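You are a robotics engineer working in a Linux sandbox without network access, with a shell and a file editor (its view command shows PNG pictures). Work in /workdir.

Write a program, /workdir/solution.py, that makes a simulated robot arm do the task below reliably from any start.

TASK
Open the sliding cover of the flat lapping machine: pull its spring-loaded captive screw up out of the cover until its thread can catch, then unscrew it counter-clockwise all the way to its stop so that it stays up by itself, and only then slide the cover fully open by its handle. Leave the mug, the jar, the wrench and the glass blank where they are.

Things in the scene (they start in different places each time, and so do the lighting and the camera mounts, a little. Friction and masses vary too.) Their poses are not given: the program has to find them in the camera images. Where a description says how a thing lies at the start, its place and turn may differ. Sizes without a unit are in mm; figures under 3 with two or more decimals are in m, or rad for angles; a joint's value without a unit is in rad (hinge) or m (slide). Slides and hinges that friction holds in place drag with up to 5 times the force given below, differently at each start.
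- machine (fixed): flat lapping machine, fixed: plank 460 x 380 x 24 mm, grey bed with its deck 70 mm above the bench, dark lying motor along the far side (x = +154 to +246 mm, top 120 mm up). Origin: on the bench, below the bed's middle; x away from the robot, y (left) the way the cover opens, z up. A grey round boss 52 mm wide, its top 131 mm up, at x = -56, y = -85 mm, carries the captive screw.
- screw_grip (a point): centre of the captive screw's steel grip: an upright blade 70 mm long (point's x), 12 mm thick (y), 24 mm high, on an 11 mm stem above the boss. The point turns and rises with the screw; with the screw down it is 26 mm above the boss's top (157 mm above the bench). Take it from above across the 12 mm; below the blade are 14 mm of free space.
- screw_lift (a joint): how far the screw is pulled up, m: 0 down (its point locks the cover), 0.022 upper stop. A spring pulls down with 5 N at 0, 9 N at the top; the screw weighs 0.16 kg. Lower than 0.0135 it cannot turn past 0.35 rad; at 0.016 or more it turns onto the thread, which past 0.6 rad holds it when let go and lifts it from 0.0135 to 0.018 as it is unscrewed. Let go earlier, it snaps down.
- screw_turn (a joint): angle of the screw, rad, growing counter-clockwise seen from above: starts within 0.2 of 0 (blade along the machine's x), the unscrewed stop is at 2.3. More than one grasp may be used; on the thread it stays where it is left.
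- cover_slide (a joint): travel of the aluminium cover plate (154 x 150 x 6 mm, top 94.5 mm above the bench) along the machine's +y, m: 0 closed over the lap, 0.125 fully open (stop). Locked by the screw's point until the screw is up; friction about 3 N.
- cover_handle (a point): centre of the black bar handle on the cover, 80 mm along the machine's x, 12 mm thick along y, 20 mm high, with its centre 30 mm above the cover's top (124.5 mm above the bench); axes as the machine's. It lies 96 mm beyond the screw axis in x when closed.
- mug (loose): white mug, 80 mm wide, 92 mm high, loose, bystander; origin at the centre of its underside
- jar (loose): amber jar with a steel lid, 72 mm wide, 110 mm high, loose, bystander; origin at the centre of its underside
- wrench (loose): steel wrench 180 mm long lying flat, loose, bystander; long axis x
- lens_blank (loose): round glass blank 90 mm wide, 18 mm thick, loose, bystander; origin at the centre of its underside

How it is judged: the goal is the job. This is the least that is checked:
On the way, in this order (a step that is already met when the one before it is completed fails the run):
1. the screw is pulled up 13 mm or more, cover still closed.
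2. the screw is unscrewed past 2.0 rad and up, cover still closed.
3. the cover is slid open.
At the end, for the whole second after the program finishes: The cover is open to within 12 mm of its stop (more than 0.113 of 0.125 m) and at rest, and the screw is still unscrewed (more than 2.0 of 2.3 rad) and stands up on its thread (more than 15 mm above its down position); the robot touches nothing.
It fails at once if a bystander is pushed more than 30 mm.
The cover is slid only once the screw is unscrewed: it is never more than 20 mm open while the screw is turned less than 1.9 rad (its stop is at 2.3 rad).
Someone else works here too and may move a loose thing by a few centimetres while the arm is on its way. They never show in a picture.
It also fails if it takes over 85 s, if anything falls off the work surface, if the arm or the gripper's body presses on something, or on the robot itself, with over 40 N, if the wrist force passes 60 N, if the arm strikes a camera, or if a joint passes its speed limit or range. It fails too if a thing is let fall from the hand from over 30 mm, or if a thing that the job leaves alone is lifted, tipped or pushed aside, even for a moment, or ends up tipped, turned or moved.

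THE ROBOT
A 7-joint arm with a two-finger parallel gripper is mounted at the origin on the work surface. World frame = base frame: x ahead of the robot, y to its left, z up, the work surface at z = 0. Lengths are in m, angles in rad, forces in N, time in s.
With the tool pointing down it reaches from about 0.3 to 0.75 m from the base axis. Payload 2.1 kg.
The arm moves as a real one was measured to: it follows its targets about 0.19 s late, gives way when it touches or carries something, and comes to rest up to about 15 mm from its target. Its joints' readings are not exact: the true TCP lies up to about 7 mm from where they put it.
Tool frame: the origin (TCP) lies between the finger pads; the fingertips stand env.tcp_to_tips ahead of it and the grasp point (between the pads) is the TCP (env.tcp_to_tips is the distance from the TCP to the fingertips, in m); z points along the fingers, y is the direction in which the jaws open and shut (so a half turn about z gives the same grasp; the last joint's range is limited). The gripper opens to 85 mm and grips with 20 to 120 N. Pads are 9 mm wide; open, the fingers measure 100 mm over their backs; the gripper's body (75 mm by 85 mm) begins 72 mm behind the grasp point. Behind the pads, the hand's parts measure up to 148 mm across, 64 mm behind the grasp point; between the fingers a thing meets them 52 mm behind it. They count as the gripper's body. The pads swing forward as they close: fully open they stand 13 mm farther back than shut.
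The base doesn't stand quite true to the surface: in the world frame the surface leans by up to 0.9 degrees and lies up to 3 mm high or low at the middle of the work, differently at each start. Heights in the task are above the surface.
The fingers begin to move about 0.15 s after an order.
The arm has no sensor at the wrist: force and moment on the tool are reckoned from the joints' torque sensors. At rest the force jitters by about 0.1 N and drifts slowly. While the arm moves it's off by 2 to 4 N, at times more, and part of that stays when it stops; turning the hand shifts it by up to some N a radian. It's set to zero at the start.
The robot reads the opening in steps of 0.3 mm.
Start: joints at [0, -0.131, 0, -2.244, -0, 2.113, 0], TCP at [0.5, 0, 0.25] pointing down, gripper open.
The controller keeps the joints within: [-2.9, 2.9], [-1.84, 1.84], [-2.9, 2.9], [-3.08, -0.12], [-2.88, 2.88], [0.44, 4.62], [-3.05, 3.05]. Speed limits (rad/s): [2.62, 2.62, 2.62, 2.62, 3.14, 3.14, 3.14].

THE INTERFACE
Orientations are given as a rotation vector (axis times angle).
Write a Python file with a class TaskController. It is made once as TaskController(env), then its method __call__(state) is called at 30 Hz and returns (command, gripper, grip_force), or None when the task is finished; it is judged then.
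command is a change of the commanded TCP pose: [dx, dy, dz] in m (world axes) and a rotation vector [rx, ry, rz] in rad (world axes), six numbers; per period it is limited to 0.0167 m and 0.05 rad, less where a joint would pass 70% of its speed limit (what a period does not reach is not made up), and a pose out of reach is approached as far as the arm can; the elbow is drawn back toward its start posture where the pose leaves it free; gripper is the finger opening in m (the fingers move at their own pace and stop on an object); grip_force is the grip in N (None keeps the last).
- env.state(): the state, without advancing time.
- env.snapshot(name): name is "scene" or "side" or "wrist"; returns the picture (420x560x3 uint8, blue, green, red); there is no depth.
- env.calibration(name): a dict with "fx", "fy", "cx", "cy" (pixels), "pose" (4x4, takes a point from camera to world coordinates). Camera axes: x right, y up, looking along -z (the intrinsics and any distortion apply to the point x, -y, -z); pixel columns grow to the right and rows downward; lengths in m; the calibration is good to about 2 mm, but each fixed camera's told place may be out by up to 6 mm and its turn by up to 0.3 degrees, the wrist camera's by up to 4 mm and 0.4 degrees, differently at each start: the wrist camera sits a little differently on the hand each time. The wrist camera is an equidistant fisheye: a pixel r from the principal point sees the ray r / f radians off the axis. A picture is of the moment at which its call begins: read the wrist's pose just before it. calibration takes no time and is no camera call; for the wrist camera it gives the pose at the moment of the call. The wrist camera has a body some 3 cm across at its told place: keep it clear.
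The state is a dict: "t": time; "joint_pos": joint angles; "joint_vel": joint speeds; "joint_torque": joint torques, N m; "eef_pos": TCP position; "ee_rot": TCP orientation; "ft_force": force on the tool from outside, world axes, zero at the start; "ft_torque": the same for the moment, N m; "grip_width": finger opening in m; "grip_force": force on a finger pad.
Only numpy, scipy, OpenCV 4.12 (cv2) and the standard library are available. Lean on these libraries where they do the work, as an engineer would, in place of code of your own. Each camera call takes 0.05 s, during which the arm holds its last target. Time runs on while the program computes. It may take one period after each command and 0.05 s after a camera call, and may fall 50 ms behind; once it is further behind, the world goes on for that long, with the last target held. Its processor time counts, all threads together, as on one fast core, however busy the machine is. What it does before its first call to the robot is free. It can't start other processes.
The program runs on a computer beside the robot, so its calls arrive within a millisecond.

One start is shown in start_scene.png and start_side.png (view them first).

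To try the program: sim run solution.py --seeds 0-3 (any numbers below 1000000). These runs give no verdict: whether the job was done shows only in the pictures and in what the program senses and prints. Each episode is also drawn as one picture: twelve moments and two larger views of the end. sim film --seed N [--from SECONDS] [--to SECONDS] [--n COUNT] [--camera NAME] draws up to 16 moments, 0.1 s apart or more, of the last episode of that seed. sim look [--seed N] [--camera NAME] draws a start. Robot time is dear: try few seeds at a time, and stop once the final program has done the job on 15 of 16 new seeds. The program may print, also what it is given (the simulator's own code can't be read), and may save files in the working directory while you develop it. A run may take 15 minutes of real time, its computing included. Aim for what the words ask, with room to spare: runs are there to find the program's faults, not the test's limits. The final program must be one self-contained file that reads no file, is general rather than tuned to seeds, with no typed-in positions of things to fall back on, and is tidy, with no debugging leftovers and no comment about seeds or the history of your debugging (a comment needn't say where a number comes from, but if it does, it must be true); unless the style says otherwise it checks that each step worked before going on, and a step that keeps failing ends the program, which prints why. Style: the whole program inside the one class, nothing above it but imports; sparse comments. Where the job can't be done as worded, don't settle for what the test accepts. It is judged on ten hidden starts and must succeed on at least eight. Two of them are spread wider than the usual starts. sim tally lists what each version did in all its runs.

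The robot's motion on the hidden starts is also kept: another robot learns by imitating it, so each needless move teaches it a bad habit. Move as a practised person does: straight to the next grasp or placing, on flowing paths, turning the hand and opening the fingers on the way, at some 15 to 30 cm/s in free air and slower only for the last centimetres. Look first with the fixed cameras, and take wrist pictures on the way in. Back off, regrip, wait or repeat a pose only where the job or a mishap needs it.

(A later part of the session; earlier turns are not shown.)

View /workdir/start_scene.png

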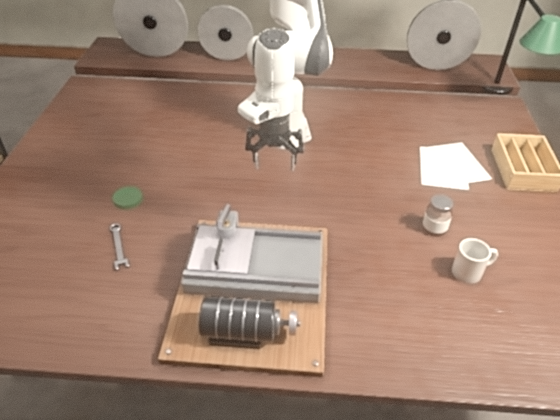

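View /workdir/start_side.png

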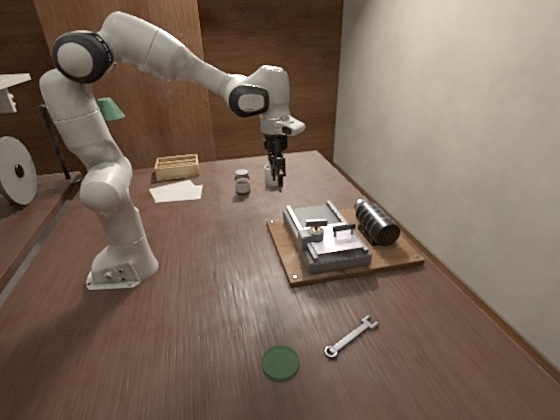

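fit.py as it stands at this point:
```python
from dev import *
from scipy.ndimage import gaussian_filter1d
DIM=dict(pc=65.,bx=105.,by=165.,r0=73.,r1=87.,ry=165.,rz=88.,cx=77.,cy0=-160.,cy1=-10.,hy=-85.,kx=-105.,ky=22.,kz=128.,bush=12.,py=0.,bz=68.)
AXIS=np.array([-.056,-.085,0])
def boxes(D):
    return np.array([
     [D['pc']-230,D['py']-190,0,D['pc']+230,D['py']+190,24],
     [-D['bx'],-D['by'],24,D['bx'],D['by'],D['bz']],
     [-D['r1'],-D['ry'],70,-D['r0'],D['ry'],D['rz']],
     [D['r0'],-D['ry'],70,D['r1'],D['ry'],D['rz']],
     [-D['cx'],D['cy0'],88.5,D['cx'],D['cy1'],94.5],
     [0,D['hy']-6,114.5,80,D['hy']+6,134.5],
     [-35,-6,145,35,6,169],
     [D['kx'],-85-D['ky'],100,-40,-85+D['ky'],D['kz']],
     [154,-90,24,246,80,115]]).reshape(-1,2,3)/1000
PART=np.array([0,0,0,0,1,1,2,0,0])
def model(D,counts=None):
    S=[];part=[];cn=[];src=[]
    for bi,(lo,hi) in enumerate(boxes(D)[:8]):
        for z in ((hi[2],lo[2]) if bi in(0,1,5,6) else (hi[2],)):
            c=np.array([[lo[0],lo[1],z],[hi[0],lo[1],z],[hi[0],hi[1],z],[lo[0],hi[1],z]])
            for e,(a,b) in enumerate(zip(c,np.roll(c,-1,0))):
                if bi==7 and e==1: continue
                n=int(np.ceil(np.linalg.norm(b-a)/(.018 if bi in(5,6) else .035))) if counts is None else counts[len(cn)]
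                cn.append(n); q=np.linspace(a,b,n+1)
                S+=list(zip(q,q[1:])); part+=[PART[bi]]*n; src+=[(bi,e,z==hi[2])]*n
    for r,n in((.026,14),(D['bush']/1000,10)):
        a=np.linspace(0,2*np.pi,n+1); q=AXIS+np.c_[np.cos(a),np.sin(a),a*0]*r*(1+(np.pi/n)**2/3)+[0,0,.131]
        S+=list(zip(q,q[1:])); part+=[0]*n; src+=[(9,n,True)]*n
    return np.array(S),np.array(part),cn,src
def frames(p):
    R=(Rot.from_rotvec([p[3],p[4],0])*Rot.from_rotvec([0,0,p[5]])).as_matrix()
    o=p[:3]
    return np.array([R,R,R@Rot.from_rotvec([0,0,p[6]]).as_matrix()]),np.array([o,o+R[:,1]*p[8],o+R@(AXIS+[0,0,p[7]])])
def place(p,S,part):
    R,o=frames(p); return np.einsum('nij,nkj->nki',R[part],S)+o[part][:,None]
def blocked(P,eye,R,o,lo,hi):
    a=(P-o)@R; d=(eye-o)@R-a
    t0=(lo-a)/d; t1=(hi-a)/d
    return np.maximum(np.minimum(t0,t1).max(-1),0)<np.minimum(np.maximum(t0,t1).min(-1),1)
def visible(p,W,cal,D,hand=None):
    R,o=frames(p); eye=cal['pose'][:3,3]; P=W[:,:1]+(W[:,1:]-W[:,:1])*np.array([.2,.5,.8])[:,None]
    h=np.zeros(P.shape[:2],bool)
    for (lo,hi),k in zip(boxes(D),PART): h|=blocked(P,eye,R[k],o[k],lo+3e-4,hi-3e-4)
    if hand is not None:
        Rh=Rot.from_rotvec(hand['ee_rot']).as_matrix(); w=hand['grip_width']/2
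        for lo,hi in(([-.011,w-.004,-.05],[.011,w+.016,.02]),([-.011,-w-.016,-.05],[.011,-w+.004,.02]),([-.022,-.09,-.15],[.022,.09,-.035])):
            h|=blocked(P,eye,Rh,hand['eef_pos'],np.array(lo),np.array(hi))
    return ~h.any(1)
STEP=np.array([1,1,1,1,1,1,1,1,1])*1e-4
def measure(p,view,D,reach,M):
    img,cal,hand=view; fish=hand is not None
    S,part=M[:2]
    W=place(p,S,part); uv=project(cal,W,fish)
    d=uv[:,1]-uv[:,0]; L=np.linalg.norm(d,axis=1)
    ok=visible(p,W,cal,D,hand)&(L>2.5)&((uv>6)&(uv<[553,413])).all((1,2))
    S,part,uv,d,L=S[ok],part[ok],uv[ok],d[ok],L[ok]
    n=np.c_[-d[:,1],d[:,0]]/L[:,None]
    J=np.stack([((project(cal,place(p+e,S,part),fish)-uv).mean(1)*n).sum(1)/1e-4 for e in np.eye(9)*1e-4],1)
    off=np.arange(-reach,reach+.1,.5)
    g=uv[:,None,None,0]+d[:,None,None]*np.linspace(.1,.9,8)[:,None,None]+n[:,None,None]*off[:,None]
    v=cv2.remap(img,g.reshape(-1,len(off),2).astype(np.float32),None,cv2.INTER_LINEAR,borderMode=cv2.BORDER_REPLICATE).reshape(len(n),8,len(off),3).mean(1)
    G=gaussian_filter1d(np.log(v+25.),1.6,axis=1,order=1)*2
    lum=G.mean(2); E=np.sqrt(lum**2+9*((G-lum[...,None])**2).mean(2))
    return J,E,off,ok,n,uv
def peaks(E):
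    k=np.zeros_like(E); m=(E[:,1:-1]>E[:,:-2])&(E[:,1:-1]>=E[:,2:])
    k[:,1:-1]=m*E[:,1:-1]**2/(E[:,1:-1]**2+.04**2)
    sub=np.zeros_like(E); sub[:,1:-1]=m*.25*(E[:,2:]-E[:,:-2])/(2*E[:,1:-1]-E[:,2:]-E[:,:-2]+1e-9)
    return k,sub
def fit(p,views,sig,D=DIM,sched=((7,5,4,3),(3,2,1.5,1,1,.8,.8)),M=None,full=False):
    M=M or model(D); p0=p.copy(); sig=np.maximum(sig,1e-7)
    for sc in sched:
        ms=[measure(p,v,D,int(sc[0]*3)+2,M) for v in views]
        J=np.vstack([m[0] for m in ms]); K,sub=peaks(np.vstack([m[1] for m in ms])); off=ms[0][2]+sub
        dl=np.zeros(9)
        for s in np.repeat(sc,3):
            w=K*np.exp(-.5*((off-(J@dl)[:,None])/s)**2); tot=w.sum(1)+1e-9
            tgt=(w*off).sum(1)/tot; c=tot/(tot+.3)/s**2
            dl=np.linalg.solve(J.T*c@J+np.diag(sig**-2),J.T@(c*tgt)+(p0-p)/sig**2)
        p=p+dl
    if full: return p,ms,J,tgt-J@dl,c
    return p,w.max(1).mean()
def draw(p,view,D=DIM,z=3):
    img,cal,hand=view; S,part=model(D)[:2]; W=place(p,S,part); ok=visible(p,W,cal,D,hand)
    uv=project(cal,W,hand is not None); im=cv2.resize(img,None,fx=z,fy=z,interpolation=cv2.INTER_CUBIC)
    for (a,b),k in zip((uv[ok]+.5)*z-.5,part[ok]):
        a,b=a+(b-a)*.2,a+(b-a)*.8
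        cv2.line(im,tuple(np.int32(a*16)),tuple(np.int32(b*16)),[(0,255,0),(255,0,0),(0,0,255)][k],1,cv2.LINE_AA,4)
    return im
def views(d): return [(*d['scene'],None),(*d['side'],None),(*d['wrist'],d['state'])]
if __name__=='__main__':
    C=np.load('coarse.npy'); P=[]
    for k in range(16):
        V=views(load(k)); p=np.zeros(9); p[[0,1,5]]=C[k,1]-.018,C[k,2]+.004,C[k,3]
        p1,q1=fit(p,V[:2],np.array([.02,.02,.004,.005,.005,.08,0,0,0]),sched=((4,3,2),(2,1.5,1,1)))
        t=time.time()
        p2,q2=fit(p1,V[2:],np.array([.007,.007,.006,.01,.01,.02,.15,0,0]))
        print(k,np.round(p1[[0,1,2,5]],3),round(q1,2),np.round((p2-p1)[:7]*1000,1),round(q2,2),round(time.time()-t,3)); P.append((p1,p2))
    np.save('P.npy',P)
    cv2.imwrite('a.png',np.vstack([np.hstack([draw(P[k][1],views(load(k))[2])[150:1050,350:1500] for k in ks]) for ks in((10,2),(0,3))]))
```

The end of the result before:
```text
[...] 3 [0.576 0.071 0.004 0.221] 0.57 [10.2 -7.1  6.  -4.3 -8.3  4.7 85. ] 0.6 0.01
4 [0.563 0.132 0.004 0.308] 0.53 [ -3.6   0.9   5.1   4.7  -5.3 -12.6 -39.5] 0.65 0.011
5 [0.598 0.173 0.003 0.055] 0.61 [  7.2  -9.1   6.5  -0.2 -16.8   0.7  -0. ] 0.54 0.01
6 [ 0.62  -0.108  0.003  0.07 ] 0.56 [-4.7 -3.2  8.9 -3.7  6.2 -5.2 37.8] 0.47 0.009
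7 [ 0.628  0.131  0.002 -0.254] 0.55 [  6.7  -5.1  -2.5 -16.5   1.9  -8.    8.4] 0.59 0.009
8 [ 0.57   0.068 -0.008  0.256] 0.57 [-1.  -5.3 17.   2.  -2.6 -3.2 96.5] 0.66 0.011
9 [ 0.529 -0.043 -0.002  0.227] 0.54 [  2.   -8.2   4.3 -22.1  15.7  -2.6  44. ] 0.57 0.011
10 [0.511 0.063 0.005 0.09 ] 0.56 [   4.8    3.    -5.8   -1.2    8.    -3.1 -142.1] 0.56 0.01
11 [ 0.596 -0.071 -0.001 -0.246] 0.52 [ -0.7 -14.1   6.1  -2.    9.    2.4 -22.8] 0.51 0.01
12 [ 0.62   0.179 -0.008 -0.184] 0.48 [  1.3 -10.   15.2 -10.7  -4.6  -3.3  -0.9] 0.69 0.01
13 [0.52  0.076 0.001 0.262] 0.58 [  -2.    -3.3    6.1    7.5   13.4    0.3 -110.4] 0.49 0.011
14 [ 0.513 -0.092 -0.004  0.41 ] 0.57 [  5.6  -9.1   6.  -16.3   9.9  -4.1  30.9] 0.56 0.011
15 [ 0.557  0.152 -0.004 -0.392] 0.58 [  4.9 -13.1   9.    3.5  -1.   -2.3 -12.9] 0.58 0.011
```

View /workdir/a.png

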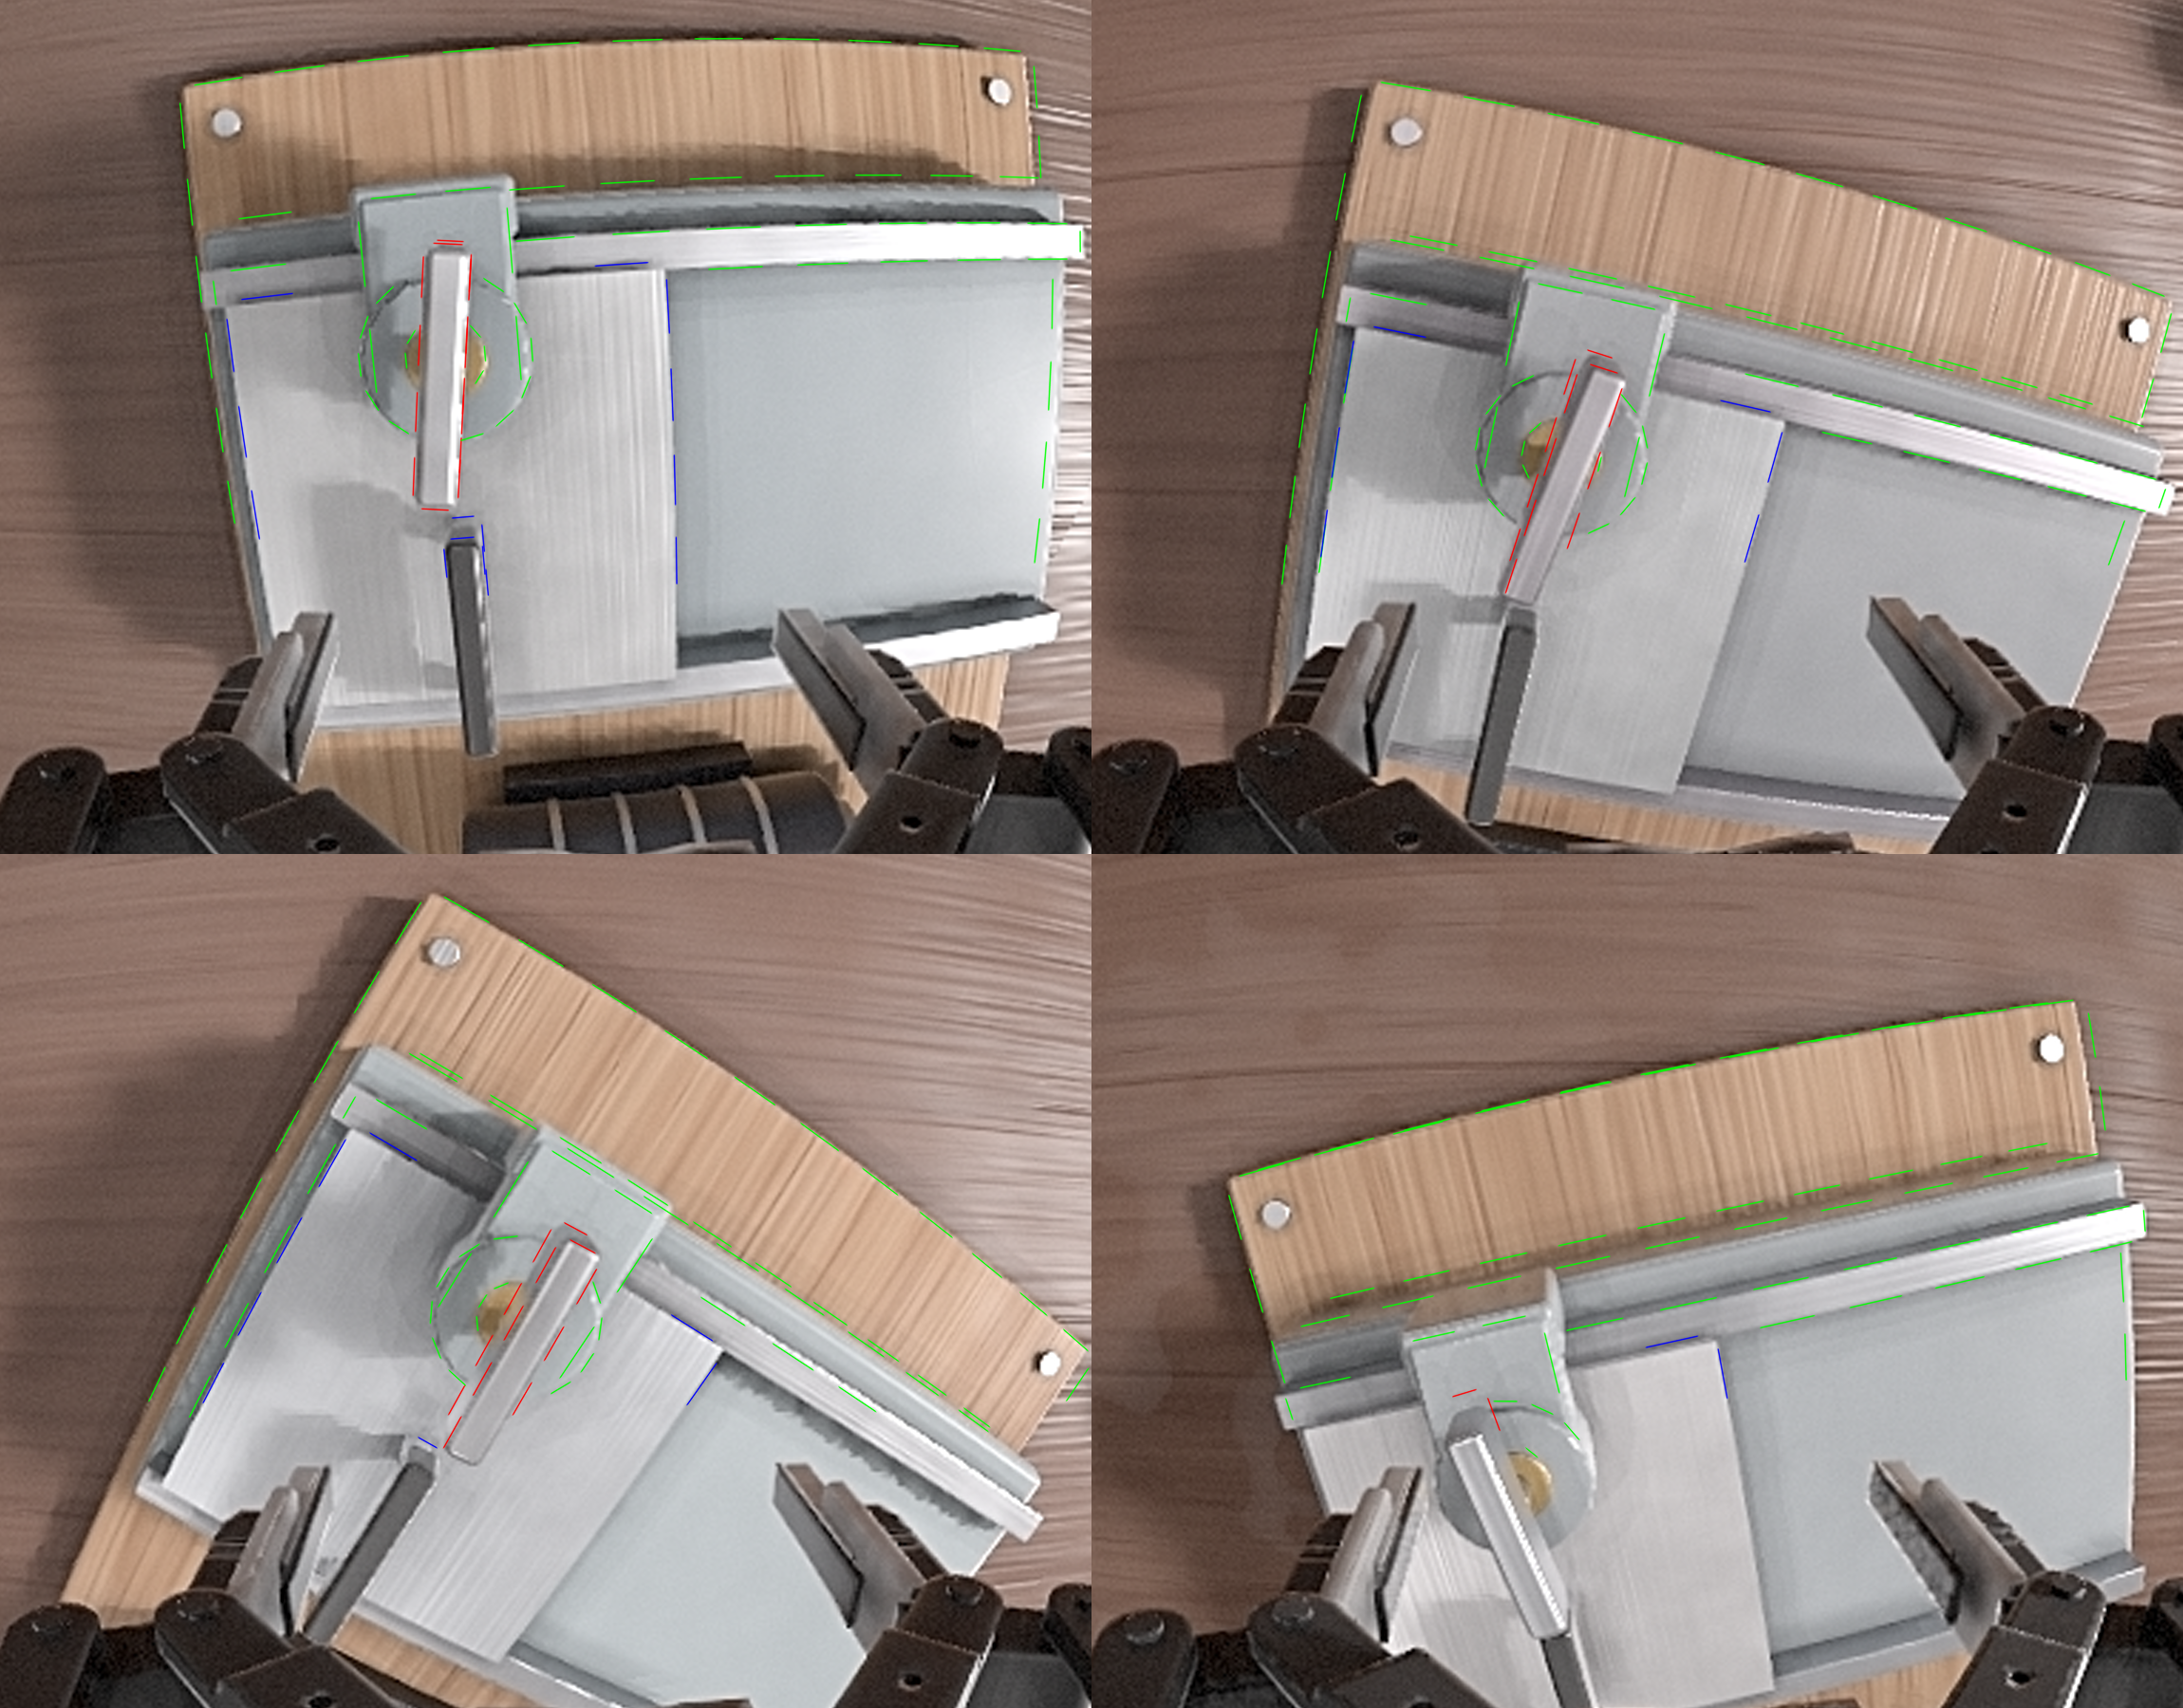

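```bash
cd /workdir; python3 - <<'E'
s=open('fit.py').read()
s=s.replace(",([-.022,-.09,-.15],[.022,.09,-.035])):","):").replace("    return ~h.any(1)","        h|=project(cal,P,True)[...,1]>305\n    return ~h.any(1)")
s=s.replace("[.011,w+.016,.02]","[.011,w+.016,.015]").replace("-w+.004,.02]","-w+.004,.015]").replace("w-.004,-.05]","w-.002,-.07]").replace("-w-.016,-.05]","-w-.016,-.07]").replace("-w+.004","-w+.002")
open('fit.py','w').write(s)
E
cat > ba.py <<'E'
from fit import *
D=dict(DIM); D.update(bx=100,by=170,ry=170,pc=65,kx=-108,ky=24,bush=13)
P=np.load('P.npy'); data=[views(load(k)) for k in range(16)]
poses=[[P[k,0].copy(),P[k,0].copy(),P[k,1].copy()] for k in range(16)]
keys=['pc','py','bx','by','r0','r1','ry','rz','cx','cy0','cy1','kx','ky','kz','bush','bz','hy']
for it in range(14):
    M=model(D); H=np.eye(len(keys))/3**2; g=np.zeros(len(keys))
    Ms=[model({**D,k:D[k]+.1},M[2]) for k in keys]
    for k in range(16):
        for c in range(3):
            V=data[k][c]; p=poses[k][c].copy()
            if c==2:
                p[2]*=.5; p[3:5]=0
            else: p[2]=0; p[3:5]=0;p[6]=poses[k][2][6]
            sig=np.array([.01,.01,.004,.008,.008,.03,.15*(c==2)+1e-6,1e-6,1e-6])
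            sc=((4,3,2),(2,1.5,1.5 if it<6 else 1,1.5 if it<6 else .8))
            p,ms,J,r,w=fit(p,[V],sig,D,sc,M,True); poses[k][c]=p
            _,_,_,ok,n,uv=ms[0]
            u0=project(V[1],place(p,M[0][ok],M[1][ok]),c==2)
            JD=np.stack([((project(V[1],place(p,m[0][ok],m[1][ok]),c==2)-u0).mean(1)*n).sum(1)/.1 for m in Ms],1)
            A=J.T*w@J+np.diag(sig**-2); B=J.T*w@JD
            H+=JD.T*w@JD-B.T@np.linalg.solve(A,B); g+=JD.T@(w*r)
    dl=np.linalg.solve(H,g)*1.5
    for k,x in zip(keys,dl): D[k]+=x
    print({k:round(float(D[k]),1) for k in keys})
poses=np.array(poses); np.save('P3.npy',poses); pickle.dump(D,open('D.pkl','wb'))
np.set_printoptions(suppress=True,linewidth=150)
ax=np.array([[frames(p)[1][2]+frames(p)[0][0][:,2]*.157 for p in ps] for ps in poses])
for c in range(3): print(c,'z,tilt',np.round(poses[:,c,2:5].mean(0)*1000,1),np.round(poses[:,c,2:5].std(0)*1000,1),'grip',np.round((ax[:,c]-ax[:,2]).mean(0)*1000,1),np.round((ax[:,c]-ax[:,2]).std(0)*1000,1))
cv2.imwrite('a.png',np.vstack([np.hstack([draw(poses[k][2],data[k][2],D)[150:1050,350:1500] for k in ks]) for ks in((10,2),(0,3))]))
cv2.imwrite('b.png',np.vstack([np.hstack([draw(poses[k][0],data[k][0],D,5)[850:1850,850:2000],draw(poses[k][1],data[k][1],D,7)[1100:2100,1600:2900]]) for k in (2,3)]))
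E
python3 ba.py
```

View /workdir/a.png

View /workdir/b.png

```text
{'pc': 62.1, 'py': -0.7, 'bx': 101.7, 'by': 172.2, 'r0': 74.0, 'r1': 88.5, 'ry': 170.8, 'rz': 86.9, 'cx': 78.6, 'cy0': -162.2, 'cy1': -9.6, 'kx': -109.0, 'ky': 24.4, 'kz': 127.6, 'bush': 11.9, 'bz': 68.3, 'hy': -85.4}
{'pc': 60.3, 'py': -0.9, 'bx': 103.0, 'by': 173.5, 'r0': 75.4, 'r1': 89.9, 'ry': 171.1, 'rz': 86.6, 'cx': 79.5, 'cy0': -162.4, 'cy1': -9.5, 'kx': -109.8, 'ky': 24.7, 'kz': 127.1, 'bush': 12.0, 'bz': 67.3, 'hy': -85.4}
{'pc': 59.8, 'py': -0.8, 'bx': 103.6, 'by': 174.0, 'r0': 76.0, 'r1': 90.3, 'ry': 171.3, 'rz': 86.8, 'cx': 79.8, 'cy0': -162.4, 'cy1': -9.4, 'kx': -110.2, 'ky': 24.8, 'kz': 126.7, 'bush': 12.1, 'bz': 67.2, 'hy': -85.4}
{'pc': 59.6, 'py': -0.8, 'bx': 103.7, 'by': 174.3, 'r0': 76.2, 'r1': 90.4, 'ry': 171.4, 'rz': 86.8, 'cx': 80.0, 'cy0': -162.4, 'cy1': -9.4, 'kx': -110.3, 'ky': 24.6, 'kz': 126.3, 'bush': 12.0, 'bz': 67.3, 'hy': -85.4}
{'pc': 59.6, 'py': -0.7, 'bx': 103.7, 'by': 174.4, 'r0': 76.2, 'r1': 90.5, 'ry': 171.4, 'rz': 86.8, 'cx': 80.2, 'cy0': -162.3, 'cy1': -9.4, 'kx': -110.5, 'ky': 24.6, 'kz': 126.1, 'bush': 12.0, 'bz': 67.3, 'hy': -85.5}
{'pc': 59.6, 'py': -0.7, 'bx': 103.8, 'by': 174.5, 'r0': 76.3, 'r1': 90.5, 'ry': 171.4, 'rz': 86.9, 'cx': 80.3, 'cy0': -162.3, 'cy1': -9.4, 'kx': -110.6, 'ky': 24.5, 'kz': 126.0, 'bush': 12.0, 'bz': 67.4, 'hy': -85.5}
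{'pc': 59.7, 'py': -0.6, 'bx': 104.0, 'by': 174.7, 'r0': 76.3, 'r1': 90.1, 'ry': 171.4, 'rz': 86.6, 'cx': 80.3, 'cy0': -161.9, 'cy1': -9.6, 'kx': -110.7, 'ky': 24.7, 'kz': 125.6, 'bush': 12.3, 'bz': 66.6, 'hy': -85.2}
{'pc': 59.8, 'py': -0.5, 'bx': 104.2, 'by': 174.9, 'r0': 76.2, 'r1': 90.1, 'ry': 171.3, 'rz': 86.4, 'cx': 80.3, 'cy0': -161.7, 'cy1': -9.6, 'kx': -110.8, 'ky': 24.9, 'kz': 125.4, 'bush': 12.3, 'bz': 66.7, 'hy': -85.1}
{'pc': 59.9, 'py': -0.4, 'bx': 104.3, 'by': 174.9, 'r0': 76.2, 'r1': 90.1, 'ry': 171.3, 'rz': 86.4, 'cx': 80.2, 'cy0': -161.7, 'cy1': -9.6, 'kx': -110.8, 'ky': 24.9, 'kz': 125.3, 'bush': 12.3, 'bz': 66.8, 'hy': -85.0}
{'pc': 59.9, 'py': -0.4, 'bx': 104.4, 'by': 175.0, 'r0': 76.2, 'r1': 90.2, 'ry': 171.3, 'rz': 86.4, 'cx': 80.1, 'cy0': -161.7, 'cy1': -9.6, 'kx': -110.8, 'ky': 24.9, 'kz': 125.3, 'bush': 12.3, 'bz': 66.8, 'hy': -85.0}
{'pc': 59.9, 'py': -0.4, 'bx': 104.4, 'by': 175.0, 'r0': 76.2, 'r1': 90.2, 'ry': 171.3, 'rz': 86.4, 'cx': 79.9, 'cy0': -161.8, 'cy1': -9.6, 'kx': -110.8, 'ky': 25.0, 'kz': 125.2, 'bush': 12.3, 'bz': 66.8, 'hy': -85.0}
{'pc': 59.9, 'py': -0.4, 'bx': 104.4, 'by': 175.0, 'r0': 76.2, 'r1': 90.2, 'ry': 171.3, 'rz': 86.4, 'cx': 79.8, 'cy0': -161.7, 'cy1': -9.6, 'kx': -110.8, 'ky': 25.0, 'kz': 125.2, 'bush': 12.3, 'bz': 66.8, 'hy': -84.9}
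{'pc': 60.0, 'py': -0.5, 'bx': 104.4, 'by': 175.0, 'r0': 76.2, 'r1': 90.1, 'ry': 171.3, 'rz': 86.4, 'cx': 79.5, 'cy0': -161.8, 'cy1': -9.6, 'kx': -110.8, 'ky': 25.0, 'kz': 125.2, 'bush': 12.3, 'bz': 66.8, 'hy': -85.0}
{'pc': 60.0, 'py': -0.4, 'bx': 104.4, 'by': 175.0, 'r0': 76.2, 'r1': 90.2, 'ry': 171.3, 'rz': 86.4, 'cx': 79.3, 'cy0': -161.8, 'cy1': -9.6, 'kx': -110.9, 'ky': 25.0, 'kz': 125.2, 'bush': 12.3, 'bz': 66.8, 'hy': -84.9}
0 z,tilt [2.2 1.5 0.9] [4.1 6.  6.4] grip [0.  6.6 0.3] [3.7 4.2 4.3]
1 z,tilt [1.8 4.8 4.6] [3.  6.3 7.5] grip [-4.7  3.2 -0.2] [3.3 5.3 3.7]
2 z,tilt [ 2.2  1.1 -4.4] [3.  6.5 8.4] grip [0. 0. 0.] [0. 0. 0.]
```

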